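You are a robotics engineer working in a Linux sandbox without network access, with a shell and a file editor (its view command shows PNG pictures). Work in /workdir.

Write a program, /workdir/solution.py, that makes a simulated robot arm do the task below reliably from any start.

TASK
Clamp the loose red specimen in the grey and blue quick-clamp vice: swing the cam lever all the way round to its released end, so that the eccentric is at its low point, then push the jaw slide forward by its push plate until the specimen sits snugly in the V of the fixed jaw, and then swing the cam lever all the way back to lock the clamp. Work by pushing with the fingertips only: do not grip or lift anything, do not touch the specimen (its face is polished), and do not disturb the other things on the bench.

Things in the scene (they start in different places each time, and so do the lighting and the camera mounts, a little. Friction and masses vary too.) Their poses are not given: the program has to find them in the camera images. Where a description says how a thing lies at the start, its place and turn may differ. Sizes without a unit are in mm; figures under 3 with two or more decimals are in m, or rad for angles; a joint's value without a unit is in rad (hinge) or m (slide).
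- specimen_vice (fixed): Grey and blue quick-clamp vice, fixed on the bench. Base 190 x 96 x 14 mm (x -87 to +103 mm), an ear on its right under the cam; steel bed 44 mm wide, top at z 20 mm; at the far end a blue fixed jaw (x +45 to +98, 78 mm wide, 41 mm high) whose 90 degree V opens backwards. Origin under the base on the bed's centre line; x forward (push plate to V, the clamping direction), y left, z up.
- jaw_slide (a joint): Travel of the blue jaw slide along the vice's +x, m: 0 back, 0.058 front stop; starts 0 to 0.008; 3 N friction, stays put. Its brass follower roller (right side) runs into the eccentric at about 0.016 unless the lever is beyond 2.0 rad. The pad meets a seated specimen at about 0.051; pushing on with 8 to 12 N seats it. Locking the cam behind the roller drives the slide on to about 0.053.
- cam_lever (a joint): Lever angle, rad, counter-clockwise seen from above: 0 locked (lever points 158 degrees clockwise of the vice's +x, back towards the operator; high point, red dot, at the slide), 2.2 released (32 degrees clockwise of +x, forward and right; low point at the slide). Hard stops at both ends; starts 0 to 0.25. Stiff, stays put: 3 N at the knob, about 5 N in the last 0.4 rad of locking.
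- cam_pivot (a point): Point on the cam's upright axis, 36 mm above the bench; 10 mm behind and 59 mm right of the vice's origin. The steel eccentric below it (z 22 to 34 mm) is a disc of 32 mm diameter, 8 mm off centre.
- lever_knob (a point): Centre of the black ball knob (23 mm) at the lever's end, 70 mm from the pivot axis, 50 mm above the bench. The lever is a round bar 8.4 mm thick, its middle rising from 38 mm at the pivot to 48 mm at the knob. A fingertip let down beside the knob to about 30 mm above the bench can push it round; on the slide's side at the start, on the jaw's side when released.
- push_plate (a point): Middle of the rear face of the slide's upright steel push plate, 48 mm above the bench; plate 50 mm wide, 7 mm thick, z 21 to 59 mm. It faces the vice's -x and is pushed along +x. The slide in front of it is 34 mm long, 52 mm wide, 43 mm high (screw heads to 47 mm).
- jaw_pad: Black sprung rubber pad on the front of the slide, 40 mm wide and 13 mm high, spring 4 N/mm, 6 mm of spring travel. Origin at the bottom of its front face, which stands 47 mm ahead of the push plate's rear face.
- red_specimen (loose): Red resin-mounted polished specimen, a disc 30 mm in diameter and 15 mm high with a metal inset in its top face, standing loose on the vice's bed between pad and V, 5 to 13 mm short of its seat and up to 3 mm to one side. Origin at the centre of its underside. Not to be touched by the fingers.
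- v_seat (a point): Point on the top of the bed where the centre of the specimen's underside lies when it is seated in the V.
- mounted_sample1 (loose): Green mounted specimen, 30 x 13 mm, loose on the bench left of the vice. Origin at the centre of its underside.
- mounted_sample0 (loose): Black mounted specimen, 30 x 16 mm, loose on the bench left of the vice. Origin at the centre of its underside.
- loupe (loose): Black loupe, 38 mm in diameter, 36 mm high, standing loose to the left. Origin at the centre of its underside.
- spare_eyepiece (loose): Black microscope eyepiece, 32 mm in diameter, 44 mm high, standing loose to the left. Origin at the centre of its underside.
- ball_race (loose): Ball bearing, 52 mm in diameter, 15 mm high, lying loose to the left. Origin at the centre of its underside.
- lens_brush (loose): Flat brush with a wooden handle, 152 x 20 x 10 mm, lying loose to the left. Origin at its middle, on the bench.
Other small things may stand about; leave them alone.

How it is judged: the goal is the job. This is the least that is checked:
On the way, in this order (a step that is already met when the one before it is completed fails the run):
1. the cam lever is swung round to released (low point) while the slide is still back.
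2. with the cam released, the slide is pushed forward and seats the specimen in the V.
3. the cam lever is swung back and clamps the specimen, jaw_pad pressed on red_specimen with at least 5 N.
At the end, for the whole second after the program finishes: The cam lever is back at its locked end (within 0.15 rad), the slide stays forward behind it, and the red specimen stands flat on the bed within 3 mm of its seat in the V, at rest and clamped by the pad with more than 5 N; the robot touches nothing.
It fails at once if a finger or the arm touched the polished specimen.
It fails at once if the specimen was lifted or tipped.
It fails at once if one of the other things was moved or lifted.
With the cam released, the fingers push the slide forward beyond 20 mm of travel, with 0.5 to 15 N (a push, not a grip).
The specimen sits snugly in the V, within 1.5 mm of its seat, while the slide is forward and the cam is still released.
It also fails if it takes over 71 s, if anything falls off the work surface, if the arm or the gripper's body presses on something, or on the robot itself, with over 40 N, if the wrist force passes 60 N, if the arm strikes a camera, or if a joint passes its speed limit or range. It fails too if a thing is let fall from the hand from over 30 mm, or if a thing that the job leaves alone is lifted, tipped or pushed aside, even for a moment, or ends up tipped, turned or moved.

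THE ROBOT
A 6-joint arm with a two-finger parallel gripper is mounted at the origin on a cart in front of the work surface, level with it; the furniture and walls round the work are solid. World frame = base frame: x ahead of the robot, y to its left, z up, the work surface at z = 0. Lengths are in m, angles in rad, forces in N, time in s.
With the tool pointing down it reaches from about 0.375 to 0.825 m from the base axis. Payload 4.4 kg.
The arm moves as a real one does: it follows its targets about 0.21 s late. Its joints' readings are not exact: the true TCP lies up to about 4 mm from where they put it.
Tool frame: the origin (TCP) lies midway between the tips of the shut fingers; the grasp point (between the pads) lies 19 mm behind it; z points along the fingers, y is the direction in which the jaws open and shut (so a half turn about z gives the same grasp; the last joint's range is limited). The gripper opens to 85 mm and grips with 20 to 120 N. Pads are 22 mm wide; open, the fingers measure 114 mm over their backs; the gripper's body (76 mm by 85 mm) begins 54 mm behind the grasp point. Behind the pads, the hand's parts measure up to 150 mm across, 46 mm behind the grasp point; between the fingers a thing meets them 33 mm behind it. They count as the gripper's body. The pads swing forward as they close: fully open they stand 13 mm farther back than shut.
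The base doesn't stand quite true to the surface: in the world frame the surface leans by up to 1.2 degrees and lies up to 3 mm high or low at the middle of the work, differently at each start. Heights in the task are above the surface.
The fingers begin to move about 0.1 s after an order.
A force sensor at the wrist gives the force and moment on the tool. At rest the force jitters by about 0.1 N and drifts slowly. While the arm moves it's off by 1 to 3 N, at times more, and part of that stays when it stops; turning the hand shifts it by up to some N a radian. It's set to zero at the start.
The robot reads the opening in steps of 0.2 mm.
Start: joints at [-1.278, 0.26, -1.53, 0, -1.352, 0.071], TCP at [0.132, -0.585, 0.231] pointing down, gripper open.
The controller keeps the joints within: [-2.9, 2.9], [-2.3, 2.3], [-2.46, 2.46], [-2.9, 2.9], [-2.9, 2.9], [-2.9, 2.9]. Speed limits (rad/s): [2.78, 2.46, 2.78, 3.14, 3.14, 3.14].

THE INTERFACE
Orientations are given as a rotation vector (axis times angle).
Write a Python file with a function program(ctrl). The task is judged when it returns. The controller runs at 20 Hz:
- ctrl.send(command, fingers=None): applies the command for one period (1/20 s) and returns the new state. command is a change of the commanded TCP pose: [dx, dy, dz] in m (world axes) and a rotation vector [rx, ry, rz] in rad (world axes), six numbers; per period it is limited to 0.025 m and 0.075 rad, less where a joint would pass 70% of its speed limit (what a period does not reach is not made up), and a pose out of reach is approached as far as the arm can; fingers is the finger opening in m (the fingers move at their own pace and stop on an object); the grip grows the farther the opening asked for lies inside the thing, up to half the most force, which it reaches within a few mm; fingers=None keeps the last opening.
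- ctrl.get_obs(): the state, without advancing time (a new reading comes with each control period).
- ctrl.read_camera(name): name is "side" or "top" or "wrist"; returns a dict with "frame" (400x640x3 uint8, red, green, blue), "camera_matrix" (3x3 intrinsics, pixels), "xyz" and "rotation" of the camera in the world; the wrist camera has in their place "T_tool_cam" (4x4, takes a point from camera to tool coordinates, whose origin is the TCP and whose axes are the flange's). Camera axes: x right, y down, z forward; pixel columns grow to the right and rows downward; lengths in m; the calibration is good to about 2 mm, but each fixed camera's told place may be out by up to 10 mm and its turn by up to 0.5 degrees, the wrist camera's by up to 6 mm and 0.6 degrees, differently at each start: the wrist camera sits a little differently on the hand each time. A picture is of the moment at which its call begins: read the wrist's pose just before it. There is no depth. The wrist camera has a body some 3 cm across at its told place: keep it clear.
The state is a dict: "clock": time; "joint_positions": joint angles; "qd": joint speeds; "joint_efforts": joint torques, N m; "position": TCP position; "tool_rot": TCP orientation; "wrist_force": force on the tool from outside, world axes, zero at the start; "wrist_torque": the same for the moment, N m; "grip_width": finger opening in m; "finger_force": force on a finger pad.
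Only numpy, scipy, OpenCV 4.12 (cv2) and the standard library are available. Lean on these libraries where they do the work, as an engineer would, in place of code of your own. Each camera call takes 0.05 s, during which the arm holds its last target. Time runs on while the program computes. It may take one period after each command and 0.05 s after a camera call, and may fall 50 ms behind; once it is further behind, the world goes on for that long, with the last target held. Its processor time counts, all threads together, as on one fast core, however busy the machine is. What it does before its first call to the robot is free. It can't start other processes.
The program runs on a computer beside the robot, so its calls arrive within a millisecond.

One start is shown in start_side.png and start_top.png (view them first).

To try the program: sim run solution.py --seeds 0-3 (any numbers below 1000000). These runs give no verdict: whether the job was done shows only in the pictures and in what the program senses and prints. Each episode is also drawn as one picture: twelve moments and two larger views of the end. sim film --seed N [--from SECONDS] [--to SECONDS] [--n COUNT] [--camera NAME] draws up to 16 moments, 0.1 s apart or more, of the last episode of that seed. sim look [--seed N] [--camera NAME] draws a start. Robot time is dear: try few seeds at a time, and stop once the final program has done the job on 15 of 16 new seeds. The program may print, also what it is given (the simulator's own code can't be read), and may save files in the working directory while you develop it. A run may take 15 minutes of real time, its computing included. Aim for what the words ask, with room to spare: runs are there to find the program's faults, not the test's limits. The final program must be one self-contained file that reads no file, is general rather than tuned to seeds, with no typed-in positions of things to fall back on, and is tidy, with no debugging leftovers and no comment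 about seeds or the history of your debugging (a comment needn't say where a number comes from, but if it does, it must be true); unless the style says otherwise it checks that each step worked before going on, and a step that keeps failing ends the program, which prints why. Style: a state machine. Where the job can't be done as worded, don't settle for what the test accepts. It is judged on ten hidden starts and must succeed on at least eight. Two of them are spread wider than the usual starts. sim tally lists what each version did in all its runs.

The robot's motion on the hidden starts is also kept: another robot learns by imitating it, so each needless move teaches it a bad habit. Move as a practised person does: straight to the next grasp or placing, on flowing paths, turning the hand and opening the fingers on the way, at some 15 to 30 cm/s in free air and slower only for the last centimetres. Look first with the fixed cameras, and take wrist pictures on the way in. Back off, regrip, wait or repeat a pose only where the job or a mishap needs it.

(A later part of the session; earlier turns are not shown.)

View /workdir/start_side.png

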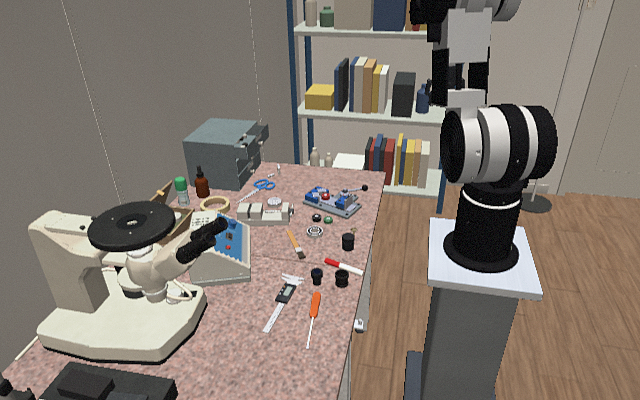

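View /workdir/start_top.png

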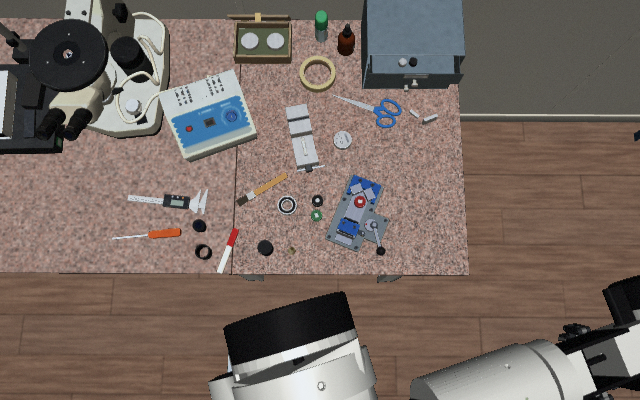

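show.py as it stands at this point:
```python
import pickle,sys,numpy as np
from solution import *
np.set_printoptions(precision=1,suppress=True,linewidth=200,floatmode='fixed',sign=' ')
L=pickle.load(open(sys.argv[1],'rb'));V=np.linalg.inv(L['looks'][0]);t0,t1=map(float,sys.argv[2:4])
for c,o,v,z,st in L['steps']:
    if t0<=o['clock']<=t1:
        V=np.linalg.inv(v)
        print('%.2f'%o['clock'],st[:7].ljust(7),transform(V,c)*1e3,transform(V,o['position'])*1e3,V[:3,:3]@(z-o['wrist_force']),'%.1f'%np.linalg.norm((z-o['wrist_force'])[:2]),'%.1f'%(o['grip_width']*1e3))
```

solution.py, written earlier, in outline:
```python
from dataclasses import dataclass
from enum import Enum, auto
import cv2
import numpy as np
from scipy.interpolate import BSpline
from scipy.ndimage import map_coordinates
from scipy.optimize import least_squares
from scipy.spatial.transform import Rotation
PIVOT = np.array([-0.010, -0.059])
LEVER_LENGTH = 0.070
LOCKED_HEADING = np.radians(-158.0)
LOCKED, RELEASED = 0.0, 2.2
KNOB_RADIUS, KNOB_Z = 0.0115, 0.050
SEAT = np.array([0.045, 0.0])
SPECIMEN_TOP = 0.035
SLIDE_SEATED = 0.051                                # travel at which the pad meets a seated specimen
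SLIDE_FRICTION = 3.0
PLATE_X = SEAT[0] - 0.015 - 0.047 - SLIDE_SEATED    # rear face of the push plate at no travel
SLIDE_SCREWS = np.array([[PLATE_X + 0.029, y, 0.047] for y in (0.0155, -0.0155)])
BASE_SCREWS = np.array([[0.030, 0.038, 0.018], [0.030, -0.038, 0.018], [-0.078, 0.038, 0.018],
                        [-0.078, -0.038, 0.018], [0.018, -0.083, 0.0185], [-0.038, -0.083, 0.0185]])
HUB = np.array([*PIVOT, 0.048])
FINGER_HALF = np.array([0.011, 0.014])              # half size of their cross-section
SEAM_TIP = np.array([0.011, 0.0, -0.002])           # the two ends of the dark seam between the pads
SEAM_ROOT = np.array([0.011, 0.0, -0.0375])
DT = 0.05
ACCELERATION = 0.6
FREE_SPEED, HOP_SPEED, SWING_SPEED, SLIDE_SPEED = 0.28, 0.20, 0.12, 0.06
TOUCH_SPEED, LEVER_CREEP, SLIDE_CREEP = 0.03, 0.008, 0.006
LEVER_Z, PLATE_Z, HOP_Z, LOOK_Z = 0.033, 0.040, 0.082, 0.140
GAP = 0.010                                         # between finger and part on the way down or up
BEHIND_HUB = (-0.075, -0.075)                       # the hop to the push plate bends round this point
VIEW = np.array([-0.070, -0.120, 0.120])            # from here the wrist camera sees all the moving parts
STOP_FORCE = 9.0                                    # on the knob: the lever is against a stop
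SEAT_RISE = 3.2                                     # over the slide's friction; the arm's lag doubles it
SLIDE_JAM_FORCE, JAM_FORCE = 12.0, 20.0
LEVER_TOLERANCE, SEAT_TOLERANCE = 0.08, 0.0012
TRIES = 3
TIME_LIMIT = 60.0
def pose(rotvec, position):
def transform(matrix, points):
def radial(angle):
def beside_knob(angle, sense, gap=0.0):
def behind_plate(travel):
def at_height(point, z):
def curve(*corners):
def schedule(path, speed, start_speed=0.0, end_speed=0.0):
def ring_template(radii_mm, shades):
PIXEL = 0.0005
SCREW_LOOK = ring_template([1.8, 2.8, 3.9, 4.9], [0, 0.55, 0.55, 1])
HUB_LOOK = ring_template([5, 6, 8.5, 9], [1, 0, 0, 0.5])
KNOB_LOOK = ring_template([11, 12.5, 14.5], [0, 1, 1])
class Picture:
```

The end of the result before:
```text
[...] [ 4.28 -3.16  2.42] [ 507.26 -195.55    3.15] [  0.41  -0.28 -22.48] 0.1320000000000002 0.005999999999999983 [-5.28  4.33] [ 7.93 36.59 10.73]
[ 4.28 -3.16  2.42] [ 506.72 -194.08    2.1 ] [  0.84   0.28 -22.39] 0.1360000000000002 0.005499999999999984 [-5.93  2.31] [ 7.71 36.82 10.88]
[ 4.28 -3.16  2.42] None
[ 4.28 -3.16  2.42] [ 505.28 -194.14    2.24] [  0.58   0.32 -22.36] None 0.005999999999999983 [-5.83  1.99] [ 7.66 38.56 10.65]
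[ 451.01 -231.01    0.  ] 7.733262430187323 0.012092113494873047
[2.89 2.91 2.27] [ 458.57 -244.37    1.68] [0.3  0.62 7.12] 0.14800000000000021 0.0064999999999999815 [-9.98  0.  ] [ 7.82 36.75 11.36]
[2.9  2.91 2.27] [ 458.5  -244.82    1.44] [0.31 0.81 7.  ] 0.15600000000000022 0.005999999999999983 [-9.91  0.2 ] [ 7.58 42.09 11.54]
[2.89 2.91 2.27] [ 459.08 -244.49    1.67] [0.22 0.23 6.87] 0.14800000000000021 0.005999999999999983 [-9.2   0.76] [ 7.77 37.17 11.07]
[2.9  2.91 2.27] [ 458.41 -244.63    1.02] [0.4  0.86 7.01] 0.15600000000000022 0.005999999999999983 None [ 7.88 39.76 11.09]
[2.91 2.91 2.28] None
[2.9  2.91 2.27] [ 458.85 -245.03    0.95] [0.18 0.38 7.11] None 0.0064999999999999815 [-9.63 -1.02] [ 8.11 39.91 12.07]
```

```bash
cd /workdir; rm log_*; cat solution.py tail.py > dev.py; sim run dev.py --seeds 1-3
cat > summ.py <<'E'
import pickle,sys,glob,numpy as np
from solution import *
np.set_printoptions(precision=1,suppress=True,linewidth=200,floatmode='fixed')
def boxd(p,lo,hi):
    lo=np.array(lo)-[.011,.014,1];hi=np.array(hi)+[.011,.014,0]
    return np.linalg.norm(np.maximum(0,np.maximum(lo-p,p-hi)),axis=-1)
for f in sys.argv[1:]:
    L=pickle.load(open(f,'rb'));S=L['steps']
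    t=np.array([s[1]['clock'] for s in S]);st=np.array([s[4] for s in S])
    P=np.array([transform(np.linalg.inv(s[2]),s[1]['position']) for s in S]);F=np.array([s[2][:3,:3].T@(s[3]-s[1]['wrist_force']) for s in S])
    out=f+' T=%.1f'%t[-1];b=np.r_[0,np.flatnonzero(st[1:]!=st[:-1])+1,len(t)]
    for i,j in zip(b[:-1],b[1:]):
        out+=' | %s %.0f'%(st[i][:7],np.linalg.norm(F[i:j],axis=1).max())
        if st[i]=='push_slide':
            k=i+F[i:j+6,0].argmax();out+=' Fx %.1f x %.1f'%(F[k,0],P[k,0]*1e3)
        if st[i]=='swing': out+=' %s'%(P[j+2]*1e3)
    out+=' spec clr %.0f'%(1e3*boxd(P,[.015,-.018,0],[.06,.018,.035]).min())
    print(out)
E
python3 summ.py log_*
```

```text
seed 1: ran (16.2 s)
  peaks (forces smoothed over 0.04 s; joint_speed as a share of its limit): {'wrist_N': 15.67, 'joint_speed': 0.26}
  printed:
      look t=1.80 ('lever', 'slide') True [ 458.6 -244.3    1.6] [0.34 0.65 7.08] lev 0.148 sl 6.0 sp None mount [2.9 2.9 2.3]
      look t=6.15 ('lever',) True [ 458.6 -244.7    2.5] [0.69 0.83 7.04] lev 2.204 sl 6.0 sp None mount [2.9 2.9 2.3]
      look t=9.60 ('slide', 'specimen') True [ 458.1 -244.8    1.7] [0.37 1.89 7.02] lev 2.204 sl 52.5 sp [-0.2  0.1] mount [2.9 2.9 2.3]
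      look t=14.85 ('lever', 'slide', 'specimen') True [ 458.8 -244.9    3.2] [0.87 0.39 6.9 ] lev -0.02 sl 53.5 sp [0.23 0.75] mount [2.9 2.9 2.3]
    Clamped: lever at -0.02 rad, slide at 53.5 mm, specimen 0.8 mm from its seat.
    log_784.pkl
seed 2: ran (41.1 s)
  peaks (forces smoothed over 0.04 s; joint_speed as a share of its limit): {'wrist_N': 19.55, 'joint_speed': 0.2}
  printed:
      look t=2.05 ('lever', 'slide') True [ 522.7 -235.2   -5.1] [  0.52  -0.12 -20.35] lev 0.156 sl 7.0 sp None mount [ 3.9 -1.9  2.3]
      look t=6.55 ('lever',) True [ 521.7 -235.    -5.3] [  0.25   0.05 -20.35] lev 2.196 sl 7.0 sp None mount [ 3.9 -1.9  2.3]
      look t=10.00 ('slide', 'specimen') True [ 521.1 -235.    -3.9] [  0.16   1.2  -20.34] lev 2.196 sl 52.5 sp [-0.4   0.05] mount [ 3.9 -1.9  2.3]
      look t=15.20 ('lever', 'slide', 'specimen') True [ 522.1 -235.8   -5.7] [  0.19   0.78 -20.2 ] lev -0.004 sl 53.5 sp [0.75 2.35] mount [ 3.9 -1.9  2.3]
      look t=20.10 ('lever',) True [ 521.8 -235.    -5.1] [  0.29   0.31 -20.38] lev 2.196 sl 53.5 sp [0.75 2.35] mount [ 3.9 -1.9  2.3]
      look t=22.30 ('slide', 'specimen') True [ 521.  -234.9   -3.9] [  0.19   1.33 -20.33] lev 2.196 sl 52.5 sp [-0.41  0.05] mount [ 3.9 -1.9  2.3]
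      look t=27.50 ('lever', 'slide', 'specimen') True [ 522.1 -235.8   -5.9] [  0.22   0.85 -20.15] lev -0.008 sl 53.5 sp [0.81 2.5 ] mount [ 3.9 -1.9  2.3]
      look t=32.35 ('lever',) True [ 521.8 -234.9   -5.3] [  0.32   0.32 -20.36] lev 2.192 sl 53.5 sp [0.81 2.5 ] mount [ 3.9 -1.9  2.3]
      look t=34.55 ('slide', 'specimen') True [ 521.1 -234.9   -3.9] [  0.2    1.36 -20.35] lev 2.192 sl 52.5 sp [-0.41  0.02] mount [ 3.9 -1.9  2.3]
      look t=39.75 ('lever', 'slide', 'specimen') True [ 522.  -235.8   -5.9] [  0.22   0.87 -20.15] lev -0.008 sl 53.5 sp [0.79 2.48] mount [ 3.9 -1.9  2.3]
    Giving up at RELEASE: the specimen is not clamped in the V.
    log_3859.pkl
seed 3: ran (15.95 s)
  peaks (forces smoothed over 0.04 s; joint_speed as a share of its limit): {'wrist_N': 15.48, 'joint_speed': 0.22}
  printed:
      look t=1.90 ('lever', 'slide') True [ 4.851e+02 -2.225e+02  1.000e-01] [ 0.57 -0.9   3.11] lev 0.148 sl 5.0 sp None mount [ 1.8 -1.2  1. ]
      look t=6.15 ('lever',) True [ 4.852e+02 -2.231e+02  1.000e-01] [ 0.65 -1.18  3.09] lev 2.204 sl 5.0 sp None mount [ 1.8 -1.2  1. ]
      look t=9.15 ('slide', 'specimen') True [ 4.846e+02 -2.233e+02  4.000e-01] [ 0.31 -0.13  3.16] lev 2.204 sl 52.5 sp [-0.34 -0.04] mount [ 1.8 -1.2  1. ]
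      look t=14.60 ('lever', 'slide', 'specimen') True [ 485.6 -223.2    2. ] [ 1.01 -2.    3.04] lev -0.012 sl 54.0 sp [0.24 0.64] mount [ 1.8 -1.2  1. ]
    Clamped: lever at -0.01 rad, slide at 54.0 mm, specimen 0.7 mm from its seat.
    log_80714.pkl
seed 1 drawn, picture: /workdir/pics/film_8_1.png
seed 2 drawn, picture: /workdir/pics/film_8_2.png
seed 3 drawn, picture: /workdir/pics/film_8_3.png
3 run
log_3859.pkl T=39.8 | approac 3 | release 2 | swing 21 [  37.1 -117.2   34.2] | check_r 19 | seat 3 | push_sl 14 Fx 11.0 x -25.0 | lock 14 | swing 13 [ -64.7 -109.6   33.5] | inspect 18 | release 2 | swing 14 [  37.2 -117.2   34.3] | check_r 20 | seat 3 | push_sl 14 Fx 12.4 x -24.4 | lock 17 | swing 12 [ -64.7 -109.6   33.5] | inspect 18 | release 2 | swing 11 [  36.7 -117.1   34.3] | check_r 17 | seat 3 | push_sl 14 Fx 11.7 x -24.5 | lock 16 | swing 13 [ -64.8 -109.6   33.5] | inspect 19 spec clr 29
log_784.pkl T=14.8 | approac 5 | release 3 | swing 11 [  36.3 -117.6   33.9] | check_r 16 | seat 3 | push_sl 10 Fx 10.6 x -25.6 | lock 12 | swing 15 [ -65.2 -109.3   32.7] | inspect 14 spec clr 30
log_80714.pkl T=14.6 | approac 4 | release 3 | swing 13 [  34.8 -118.3   33.8] | check_r 15 | seat 3 | push_sl 11 Fx 11.0 x -27.9 | lock 12 | swing 11 [ -66.5 -109.1   34.2] | inspect 15 spec clr 32
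```

```bash
cd /workdir; cat > v.py <<'E'
import pickle,sys,numpy as np,cv2
from solution import *
rows=[]
for f in sys.argv[1:]:
    L=pickle.load(open(f,'rb'));sh=L['shots'][1:]
    e=mount_error(sh[0][2]['frame'],sh[0][2]['camera_matrix'],sh[0][2]['T_tool_cam']);r=[]
    for k in (2,3):
        n,o,d,_=sh[k];m=d['T_tool_cam'].copy();m[:3,3]+=e
        p=Picture(d['frame'],d['camera_matrix'],pose(o['tool_rot'],o['position'])@m);v=L['looks'][k]
        im=d['frame'].copy()
        for q in np.r_[BASE_SCREWS,[HUB]]:
            s=p.find(v,q,.006,HUB_LOOK if q[2]>.04 else SCREW_LOOK,.7)
            cv2.circle(im,tuple(np.round(p.project(v,q)).astype(int)),8,(0,255,0) if s is not None else (255,0,0))
        pv=cv2.resize(p.plan_view(v,np.r_[SEAT,SPECIMEN_TOP],50),(400,400),interpolation=cv2.INTER_CUBIC);cv2.circle(pv,(200,200),119,(255,255,0))
        r+=[im[:,:500],pv]
    rows.append(np.hstack(r))
cv2.imwrite('t.png',np.vstack(rows)[...,::-1])
E
python3 v.py log_3859.pkl log_784.pkl log_80714.pkl
```

View /workdir/t.png

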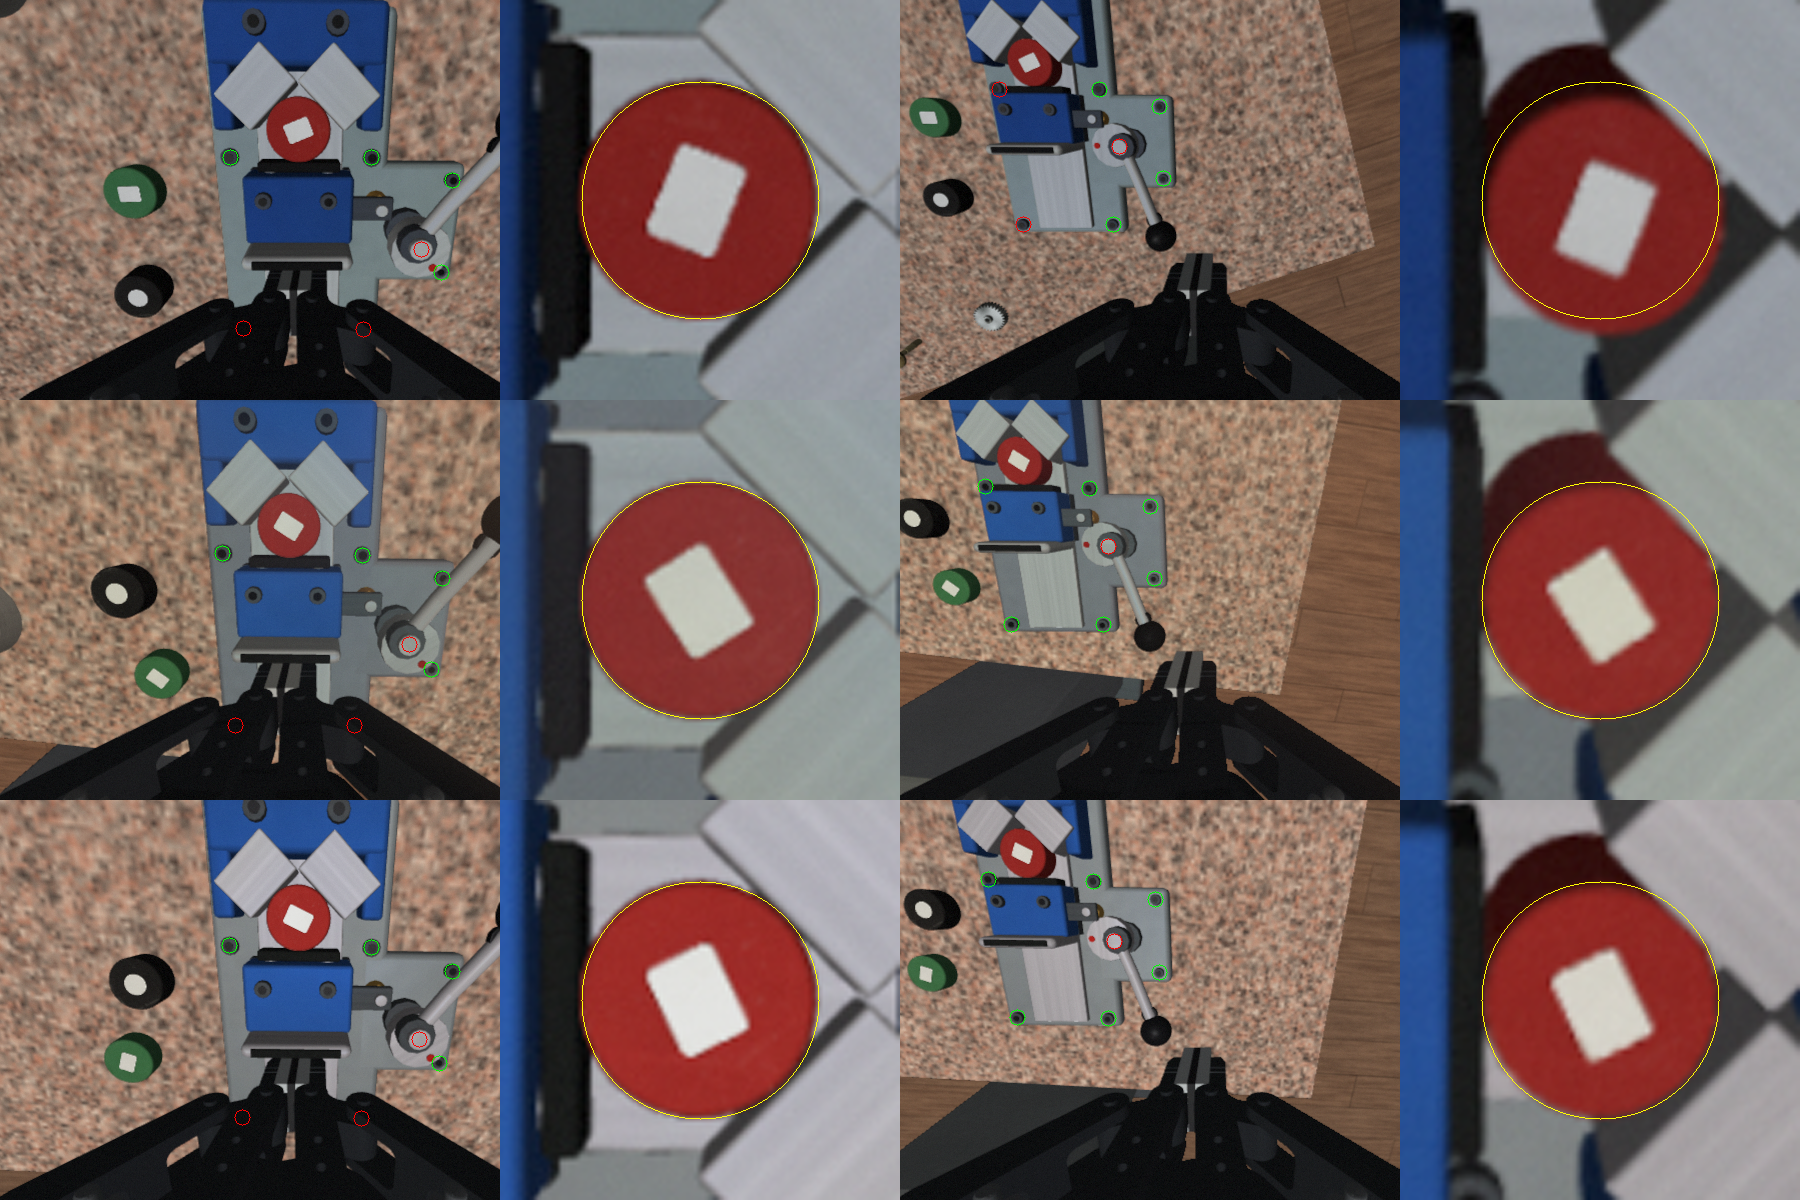

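```bash
cd /workdir; python3 show.py log_3859.pkl 2.8 6.0;  python3 show.py log_3859.pkl 9.3 10.7; python3 show.py log_3859.pkl 13.6 14.7
cat > ba2.py <<'E'
import pickle,sys,glob,numpy as np,cv2
from solution import *
np.set_printoptions(precision=2,suppress=True,linewidth=200)
SOCK=ring_template([1.8,2.8,2.9],[0,1,1]); CAP=ring_template([4.8,6,6.1],[1,0,0])
print(SOCK.shape,CAP.shape)
views=[]
for f in glob.glob('log_*.pkl'):
    L=pickle.load(open(f,'rb'));sh=L['shots'][1:]
    e=mount_error(sh[0][2]['frame'],sh[0][2]['camera_matrix'],sh[0][2]['T_tool_cam'])
    for k in range(4):
        n,o,d,_=sh[k];m=d['T_tool_cam'].copy();m[:3,3]+=e
        views.append((Picture(d['frame'],d['camera_matrix'],pose(o['tool_rot'],o['position'])@m),L['looks'][k]))
S=np.r_[BASE_SCREWS,[HUB]];obs=[]
for m,(p,v) in enumerate(views):
    sc=[]
    for i,q in enumerate(S):
        T=CAP if i==6 else SOCK
        s=p.find(v,q,.003,T,.6);sc.append(p.likeness(v,q,.003,T).max())
        if s is not None and not(m%4==2 and i in(2,3)): obs.append((m,i,p.project(v,s)))
    print(m,np.array(sc))
def res(x):
    P=S+x[:21].reshape(7,3);VV=[v@pose(x[21+6*m:24+6*m],x[24+6*m:27+6*m]) for m,(p,v) in enumerate(views)]
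    return np.r_[np.concatenate([views[m][0].project(VV[m],P[i])-uv for m,i,uv in obs]),x[:21]*30,x[:12]*2000]
r=least_squares(res,np.zeros(21+6*len(views)),loss='soft_l1',f_scale=.3);print((S+r.x[:21].reshape(7,3))*1e3,np.std(r.fun))
for m,(p,v) in enumerate(views):
    v=v@pose(r.x[21+6*m:24+6*m],r.x[24+6*m:27+6*m]);sp=read_specimen(p,v)
    print(m,v[:3,3]*1e3,Rotation.from_matrix(v[:3,:3]).as_euler('xyz',degrees=True),read_slide(p,v),None if sp is None else sp*1e3,np.array([np.linalg.norm(r.fun[2*k:2*k+2]) for k,o in enumerate(obs) if o[0]==m]))
E
python3 ba2.py
```

```text
2.80 release [-87.9 -65.2  35.7] [-87.4 -62.9  61.1] [ 0.3  0.7  1.8] 0.7 0.0
2.85 release [-87.9 -65.2  33.7] [-88.0 -63.0  53.4] [ 0.6 -0.3  0.4] 0.6 0.0
2.90 release [-87.9 -65.2  33.0] [-88.7 -63.2  46.8] [ 1.0 -0.6  0.8] 1.1 0.0
2.95 swing   [-87.8 -65.9  33.0] [-89.1 -63.5  41.5] [-0.7  0.5 -0.6] 0.9 0.0
3.00 swing   [-87.3 -67.9  33.0] [-89.4 -63.8  37.6] [-1.2  0.2 -0.5] 1.2 0.0
3.05 swing   [-86.7 -70.1  33.0] [-89.4 -64.3  35.2] [-1.1  0.6 -0.5] 1.2 0.0
3.10 swing   [-86.1 -72.2  33.0] [-89.2 -65.2  34.0] [-0.9 -0.3 -0.2] 0.9 0.0
3.15 swing   [-85.4 -74.4  33.0] [-89.1 -66.4  33.5] [-1.4 -0.1 -1.0] 1.4 0.0
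3.20 swing   [-84.4 -76.9  33.0] [-89.2 -68.0  33.3] [-0.8  0.3 -1.1] 0.8 0.0
3.25 swing   [-82.8 -80.7  33.0] [-89.7 -69.9  33.1] [-0.7  0.2 -1.0] 0.7 0.0
3.30 swing   [-80.2 -85.6  33.0] [-90.0 -71.9  32.8] [-0.9  0.4 -0.7] 1.0 0.0
3.35 swing   [-77.5 -90.0  33.0] [-89.1 -74.5  32.8] [-1.1  0.1 -1.2] 1.1 0.0
3.40 swing   [-75.4 -93.6  33.0] [-86.8 -77.7  33.3] [-0.4 -0.2 -1.0] 0.4 0.0
3.45 swing   [-72.6 -98.3  33.0] [-83.6 -81.6  33.7] [ 10.1   1.5   2.6] 10.2 0.0
3.50 swing   [ -69.2 -103.2   33.0] [-80.4 -85.9  33.7] [ 19.0   8.4   2.1] 20.8 0.0
3.55 swing   [ -65.3 -107.8   33.0] [-77.9 -90.3  33.2] [14.1  6.8 -2.7] 15.6 0.0
3.60 swing   [ -61.2 -112.1   33.0] [-75.1 -94.7  32.7] [ 7.8  3.3 -7.0] 8.5 0.0
3.65 swing   [ -56.6 -116.0   33.0] [-71.7 -99.2  32.5] [ 1.4 -0.5 -3.7] 1.5 -0.0
3.70 swing   [ -51.8 -119.6   33.0] [ -67.9 -103.6   32.7] [-0.1 -2.1 -1.1] 2.1 -0.0
3.75 swing   [ -46.7 -122.8   33.0] [ -64.3 -107.7   33.0] [ 0.6 -3.8 -0.3] 3.9 -0.0
3.80 swing   [ -41.4 -125.5   33.0] [ -60.3 -111.7   33.3] [ 0.8 -4.1 -0.8] 4.2 -0.0
3.85 swing   [ -35.9 -127.8   33.0] [ -55.6 -115.6   33.5] [ 1.8 -2.7 -1.6] 3.3 -0.0
3.90 swing   [ -30.2 -129.7   33.0] [ -50.7 -119.2   33.6] [ 1.8 -2.9 -1.3] 3.4 -0.0
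3.95 swing   [ -24.3 -131.1   33.0] [ -45.7 -122.4   33.5] [ 0.8 -2.8 -1.4] 2.9 -0.0
4.00 swing   [ -18.4 -132.1   33.0] [ -40.6 -125.2   33.3] [ 1.4 -3.4 -0.9] 3.7 -0.0
4.05 swing   [ -12.4 -132.6   33.0] [ -35.4 -127.6   33.1] [-0.2 -2.0  0.0] 2.0 -0.0
4.10 swing   [  -6.4 -132.6   33.0] [ -29.9 -129.6   33.0] [ 1.7 -2.0 -1.0] 2.6 -0.0
4.15 swing   [  -0.5 -132.1   33.0] [ -24.3 -131.1   32.8] [ 3.3 -2.4 -1.6] 4.1 0.0
4.20 swing   [   5.5 -131.2   33.0] [ -18.6 -132.4   32.7] [ 2.7 -3.2 -1.5] 4.1 0.0
4.25 swing   [  11.3 -129.7   33.0] [ -13.0 -133.7   32.6] [ 2.4 -3.5 -1.3] 4.3 0.0
4.30 swing   [  17.0 -127.9   33.0] [  -7.5 -135.0   32.6] [ 2.2 -2.3 -0.8] 3.2 0.0
4.35 swing   [  22.5 -125.5   33.0] [  -1.8 -135.7   32.5] [ 3.2 -0.4 -0.3] 3.2 0.0
4.40 swing   [  27.2 -123.1   33.0] [   3.9 -135.6   32.5] [ 3.3  0.8 -0.5] 3.4 0.0
4.45 swing   [  30.4 -121.2   33.0] [   9.6 -134.6   32.3] [ 3.5 -2.6 -0.9] 4.3 0.0
4.50 swing   [  32.3 -119.9   33.0] [  15.0 -132.9   32.3] [ 5.5 -2.6 -3.0] 6.1 0.0
4.55 swing   [  33.0 -119.5   33.0] [  20.0 -130.7   32.1] [ 3.9 -1.6 -1.6] 4.2 0.0
4.60 swing   [  33.3 -119.3   33.0] [  24.4 -128.1   32.0] [ 2.9 -0.8 -2.8] 3.0 0.0
4.65 swing   [  33.6 -119.0   33.0] [  27.8 -125.6   31.9] [ 2.4  0.1 -3.2] 2.4 0.0
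4.70 swing   [  33.9 -118.8   33.0] [  30.1 -123.5   31.8] [ 2.3  0.6 -3.3] 2.3 0.0
4.75 swing   [  34.3 -118.6   33.0] [  31.5 -122.0   32.0] [ 1.2  0.8 -1.4] 1.5 -0.0
4.80 swing   [  34.6 -118.3   33.0] [  32.4 -121.0   32.5] [ 0.8  1.3  1.5] 1.5 -0.0
4.85 swing   [  34.9 -118.1   33.0] [  32.8 -120.3   32.8] [ 0.5  1.8  1.9] 1.9 -0.0
4.90 swing   [  35.2 -117.8   33.0] [  33.1 -119.8   33.1] [ 0.6  2.2  1.8] 2.3 -0.0
4.95 swing   [  35.6 -117.6   33.0] [  33.6 -119.4   33.6] [ 1.3  1.7  2.2] 2.1 -0.0
5.00 swing   [  35.9 -117.4   33.0] [  34.1 -119.1   34.0] [ 1.9  1.5  2.7] 2.4 -0.0
5.05 swing   [  36.2 -117.1   33.0] [  34.9 -118.9   34.6] [ 2.4  1.0  1.8] 2.6 -0.0
5.10 swing   [  36.5 -116.9   33.0] [  35.7 -118.6   35.1] [ 1.4  1.2  1.3] 1.8 -0.0
5.15 swing   [  36.8 -116.6   33.0] [  36.2 -118.4   35.3] [ 2.2  1.2  1.2] 2.5 -0.0
5.20 swing   [  37.1 -116.4   33.0] [  36.5 -118.0   35.2] [ 4.2  1.8  1.2] 4.5 -0.0
5.25 swing   [  37.4 -116.1   33.0] [  36.6 -117.7   34.9] [ 5.0  3.9 -2.4] 6.3 -0.0
5.30 swing   [  37.8 -115.9   33.0] [  36.7 -117.5   34.5] [ 6.2  5.9 -6.0] 8.6 -0.0
5.35 swing   [  38.1 -115.6   33.0] [  36.8 -117.4   34.2] [ 7.6  7.3 -9.3] 10.6 -0.0
5.40 check_r [  37.5 -116.1   33.0] [  36.9 -117.3   34.1] [  9.8   8.4 -10.8] 13.0 -0.0
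5.45 check_r [  35.8 -117.5   33.0] [  37.1 -117.2   34.2] [ 11.3   9.8 -11.1] 15.0 -0.0
5.50 check_r [  33.2 -119.6   33.0] [  37.1 -117.2   34.2] [ 12.2  10.1 -11.2] 15.9 -0.0
5.55 check_r [  31.5 -121.1   33.0] [  37.1 -117.2   34.2] [ 12.1  10.1 -11.2] 15.8 -0.0
5.60 check_r [  30.4 -121.9   34.3] [  37.1 -117.2   34.2] [ 12.1   9.9 -11.2] 15.7 -0.0
5.65 check_r [  29.7 -122.5   37.6] [  37.1 -117.1   34.2] [ 12.1   9.8 -11.0] 15.7 -0.0
5.70 check_r [  29.2 -122.9   42.4] [  37.0 -117.4   34.3] [ 9.5  6.8 -9.6] 11.8 -0.0
5.75 check_r [  28.9 -123.2   48.7] [  36.6 -117.9   34.6] [ 4.0  2.7 -4.7] 4.9 -0.0
5.80 check_r [  28.8 -123.2   56.1] [  36.2 -118.5   35.5] [-1.2  0.4  0.5] 1.3 -0.0
5.85 check_r [  28.2 -123.0   62.5] [  34.7 -118.9   37.8] [-0.9  0.9 -0.2] 1.3 -0.0
5.90 check_r [  25.8 -121.8   67.9] [  32.6 -119.5   41.6] [-1.8  1.0 -0.1] 2.0 0.0
5.95 check_r [  21.3 -119.8   72.6] [  31.1 -120.2   47.0] [-0.2  0.6  0.6] 0.6 0.0
6.00 check_r [  14.6 -116.7   76.4] [  30.2 -120.7   53.7] [-0.9  1.0 -0.1] 1.3 0.0
9.30 push_sl [-27.5  -0.0  40.0] [-28.4  -0.1  40.8] [ 3.4  0.7 -1.8] 3.5 0.0
9.35 push_sl [-27.2  -0.0  40.0] [-28.1  -0.0  40.8] [ 3.4  0.4 -2.2] 3.4 0.0
9.40 push_sl [-26.9  -0.0  40.0] [-27.7  -0.1  40.8] [ 3.8  0.5 -2.3] 3.8 0.0
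9.45 push_sl [-26.6  -0.0  40.0] [-27.5  -0.0  40.7] [ 3.7  0.5 -2.0] 3.7 0.0
9.50 push_sl [-26.3  -0.0  40.0] [-27.2  -0.1  40.7] [ 3.6  0.8 -1.9] 3.7 0.0
9.55 push_sl [-26.0  -0.0  40.0] [-27.0  -0.0  40.6] [ 3.6  0.6 -2.0] 3.7 0.0
9.60 push_sl [-25.7  -0.0  40.0] [-26.8  -0.0  40.6] [ 3.9  1.0 -2.4] 4.1 0.0
9.65 push_sl [-25.4  -0.0  40.0] [-26.6  -0.1  40.6] [ 4.6  0.9 -3.4] 4.7 0.0
9.70 push_sl [-25.1  -0.0  40.0] [-26.3  -0.0  40.6] [ 5.3  0.8 -4.2] 5.4 0.0
9.75 push_sl [-24.9  -0.0  40.0] [-26.1  -0.0  40.6] [ 6.2  0.7 -4.6] 6.2 0.0
9.80 push_sl [-24.6  -0.0  40.0] [-25.9  -0.0  40.6] [ 7.0  0.8 -5.4] 7.0 0.0
9.85 push_sl [-24.3  -0.0  40.0] [-25.7  -0.0  40.6] [ 7.9  0.6 -6.3] 7.9 0.0
9.90 push_sl [-24.3  -0.0  40.0] [-25.5  -0.0  40.6] [ 8.7  0.6 -7.1] 8.7 0.0
9.95 push_sl [-24.3  -0.0  40.0] [-25.3  -0.0  40.6] [ 9.4  0.6 -7.5] 9.5 0.0
10.00 push_sl [-24.3  -0.0  40.0] [-25.1  -0.0  40.6] [10.2  0.5 -9.1] 10.2 0.0
10.10 lock    [-25.1   0.1  38.1] [-25.0   0.1  38.6] [11.0  0.6 -8.8] 10.8 0.0
10.15 lock    [-27.3   0.1  38.1] [-25.0   0.1  38.6] [10.7  0.6 -8.6] 10.6 0.0
10.20 lock    [-30.7   0.1  38.1] [-25.0   0.0  38.6] [10.5  0.7 -8.4] 10.4 -0.0
10.25 lock    [-33.0   0.1  38.1] [-25.0   0.0  38.6] [10.5  0.7 -8.1] 10.3 -0.0
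10.30 lock    [-34.4   0.1  39.4] [-25.0   0.0  38.6] [10.1  0.7 -7.0] 9.9 -0.0
10.35 lock    [-35.4   0.1  42.7] [-25.4   0.0  38.6] [ 3.3  0.7 -1.8] 3.3 -0.0
10.40 lock    [-36.0   0.1  47.6] [-26.7   0.0  38.5] [ 0.5  0.7  1.3] 0.9 -0.0
10.45 lock    [-36.3   0.1  54.0] [-28.9   0.0  38.7] [ 0.4  0.5  1.5] 0.7 0.0
10.50 lock    [-36.4   0.1  60.5] [-31.0   0.0  39.8] [ 0.5  0.5  1.4] 0.7 0.0
10.55 lock    [-35.4  -0.6  65.8] [-33.5   0.0  42.6] [ 0.2 -0.1  2.4] 0.3 0.0
10.60 lock    [-32.5  -2.4  70.4] [-35.6   0.0  47.2] [ 1.1  0.2  1.9] 1.2 0.0
10.65 lock    [-27.6  -5.6  74.4] [-36.1   0.0  53.4] [-0.7 -0.2  1.8] 0.7 0.0
10.70 lock    [-20.8  -9.9  77.5] [-36.6   0.0  59.1] [ 0.8 -1.5  1.1] 1.7 0.0
13.60 swing   [ -63.3 -110.9   33.0] [ -59.5 -118.0   35.4] [-2.3  3.4  2.4] 4.1 -0.0
13.65 swing   [ -63.5 -110.6   33.0] [ -60.9 -116.0   35.7] [-1.6  3.8  3.1] 4.1 -0.0
13.70 swing   [ -63.8 -110.3   33.0] [ -61.7 -114.4   35.5] [ 0.9  5.7  2.8] 5.7 -0.0
13.75 swing   [ -64.1 -110.0   33.0] [ -62.3 -113.3   35.0] [ 3.1  6.9 -1.4] 7.6 -0.0
13.80 swing   [ -64.4 -109.7   33.0] [ -62.6 -112.6   34.7] [ 2.8  6.6 -4.5] 7.1 -0.0
13.85 swing   [ -64.6 -109.4   33.0] [ -62.7 -112.2   34.3] [ 1.2  6.0 -4.9] 6.1 -0.0
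13.90 swing   [ -64.9 -109.1   33.0] [ -63.0 -111.9   33.9] [-0.6  4.3 -5.3] 4.4 -0.0
13.95 swing   [ -65.2 -108.8   33.0] [ -63.4 -111.5   33.5] [-1.6  3.6 -4.5] 4.0 -0.0
14.00 swing   [ -65.5 -108.6   33.0] [ -63.9 -111.0   33.0] [-2.1  3.7 -4.0] 4.3 -0.0
14.05 swing   [ -65.7 -108.3   33.0] [ -64.5 -110.5   32.6] [-2.9  3.2 -4.1] 4.4 -0.0
14.10 swing   [ -66.0 -108.0   33.0] [ -64.7 -110.2   32.6] [-5.9  7.6 -5.4] 9.7 -0.0
14.15 swing   [ -66.3 -107.7   33.0] [ -64.6 -109.9   32.8] [-6.2 10.8 -3.3] 12.5 -0.0
14.20 inspect [ -65.8 -108.2   33.0] [ -64.6 -109.7   33.2] [-6.7 13.3  0.5] 14.9 -0.0
14.25 inspect [ -64.3 -109.9   33.0] [ -64.7 -109.6   33.3] [-7.9 14.6  3.8] 16.5 -0.0
14.30 inspect [ -62.1 -112.4   33.0] [ -64.7 -109.6   33.5] [-8.9 14.8  5.8] 17.2 -0.0
14.35 inspect [ -60.6 -114.1   33.0] [ -64.7 -109.6   33.5] [-8.6 15.0  6.1] 17.2 -0.0
14.40 inspect [ -59.7 -115.1   34.3] [ -64.7 -109.6   33.5] [-8.7 15.0  6.2] 17.2 -0.0
14.45 inspect [ -59.1 -115.8   37.5] [ -64.7 -109.5   33.4] [-8.1 14.8  5.1] 16.8 -0.0
14.50 inspect [ -58.6 -116.3   42.3] [ -64.2 -109.8   33.5] [-0.1 11.8  4.3] 11.8 -0.0
14.55 inspect [ -58.4 -116.5   48.6] [ -63.2 -110.3   33.9] [ 1.1  2.6  2.2] 2.9 -0.0
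14.60 inspect [ -58.3 -116.6   56.4] [ -62.8 -110.9   35.1] [ 0.5 -0.4  0.1] 0.6 -0.0
14.65 inspect [ -58.6 -116.7   65.6] [ -63.0 -111.4   37.2] [ 0.8 -0.8 -0.1] 1.1 0.0
14.70 inspect [ -59.6 -117.0   75.5] [ -63.3 -112.1   40.1] [ 0.0 -0.6 -0.1] 0.6 0.0
(15, 15) (29, 29)
0 [0.82 0.75 0.81 0.73 0.62 0.63 0.94]
1 [0.86 0.78 0.36 0.87 0.63 0.67 0.89]
2 [0.81 0.75 0.4  0.32 0.72 0.78 0.77]
3 [0.86 0.81 0.88 0.85 0.61 0.62 0.87]
4 [0.91 0.92 0.91 0.9  0.79 0.78 0.94]
5 [0.93 0.93 0.55 0.94 0.82 0.84 0.91]
6 [0.95 0.93 0.42 0.35 0.68 0.81 0.8 ]
7 [0.85 0.92 0.93 0.92 0.82 0.82 0.88]
8 [0.73 0.82 0.53 0.77 0.83 0.81 0.94]
9 [0.61 0.75 0.44 0.81 0.76 0.76 0.9 ]
10 [0.69 0.9  0.46 0.3  0.79 0.82 0.78]
11 [0.79 0.76 0.68 0.7  0.71 0.68 0.88]
[[ 30.01  37.98  18.01]
 [ 30.03 -37.99  17.99]
 [-78.03  37.96  17.99]
 [-78.01 -37.94  18.01]
 [ 18.05 -82.91  18.69]
 [-37.93 -82.96  18.62]
 [ -9.87 -58.86  46.09]] 0.12828793730740948
0 [ 485.19 -222.43    2.35] [ 0.86 -1.45  3.19] 0.004999999999999984 [-7.58  1.13] [0.15 0.09 0.1  0.07 0.41 0.08 0.14]
1 [ 485.19 -223.24    2.47] [ 0.59 -1.49  2.98] 0.005999999999999983 [-7.66  1.27] [0.1  0.15 0.13 0.68 0.09 0.31]
2 [ 484.87 -223.18    1.73] [ 0.58 -1.23  3.04] 0.053499999999999895 [0.13 0.09] [0.07 0.07 0.2  0.12 0.11]
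3 [ 485.27 -223.14    2.81] [ 0.55 -1.41  3.07] 0.053499999999999895 [0.19 0.1 ] [0.08 0.13 0.07 0.08 0.8  0.43 0.4 ]
4 [ 458.56 -244.24    3.3 ] [0.59 0.86 7.05] 0.005999999999999983 [-10.42  -0.27] [0.02 0.16 0.08 0.08 0.23 0.39 0.04]
5 [ 458.62 -244.94    3.57] [0.23 0.65 6.96] 0.006999999999999982 [-10.5   -0.37] [0.03 0.03 0.01 0.16 0.09 0.08]
6 [ 458.48 -244.83    3.15] [0.41 0.82 6.95] 0.053499999999999895 [0.16 0.08] [0.1  0.07 0.24 0.05 0.17]
7 [ 458.69 -244.97    3.96] [0.37 0.62 6.91] 0.053499999999999895 [0.09 0.16] [0.14 0.19 0.07 0.07 0.18 0.02 0.16]
8 [ 522.65 -235.1    -2.61] [  0.9   -0.24 -20.36] 0.006999999999999982 [-8.08  1.59] [0.02 0.03 0.02 0.11 0.07 0.04]
9 [ 521.86 -235.16   -2.06] [  0.54  -0.3  -20.32] 0.00799999999999998 [-8.18  1.46] [0.05 0.35 0.2  0.17 0.31 0.22]
10 [ 521.47 -234.92   -2.34] [  0.5   -0.13 -20.36] 0.053499999999999895 [ 0.17 -0.04] [0.05 0.15 0.08 0.04 0.05]
11 [ 522.44 -236.21   -1.57] [  0.69  -0.3  -20.44] 0.053499999999999895 [0.21 0.16] [0.07 0.08 0.11 0.03 0.09 0.06]
```

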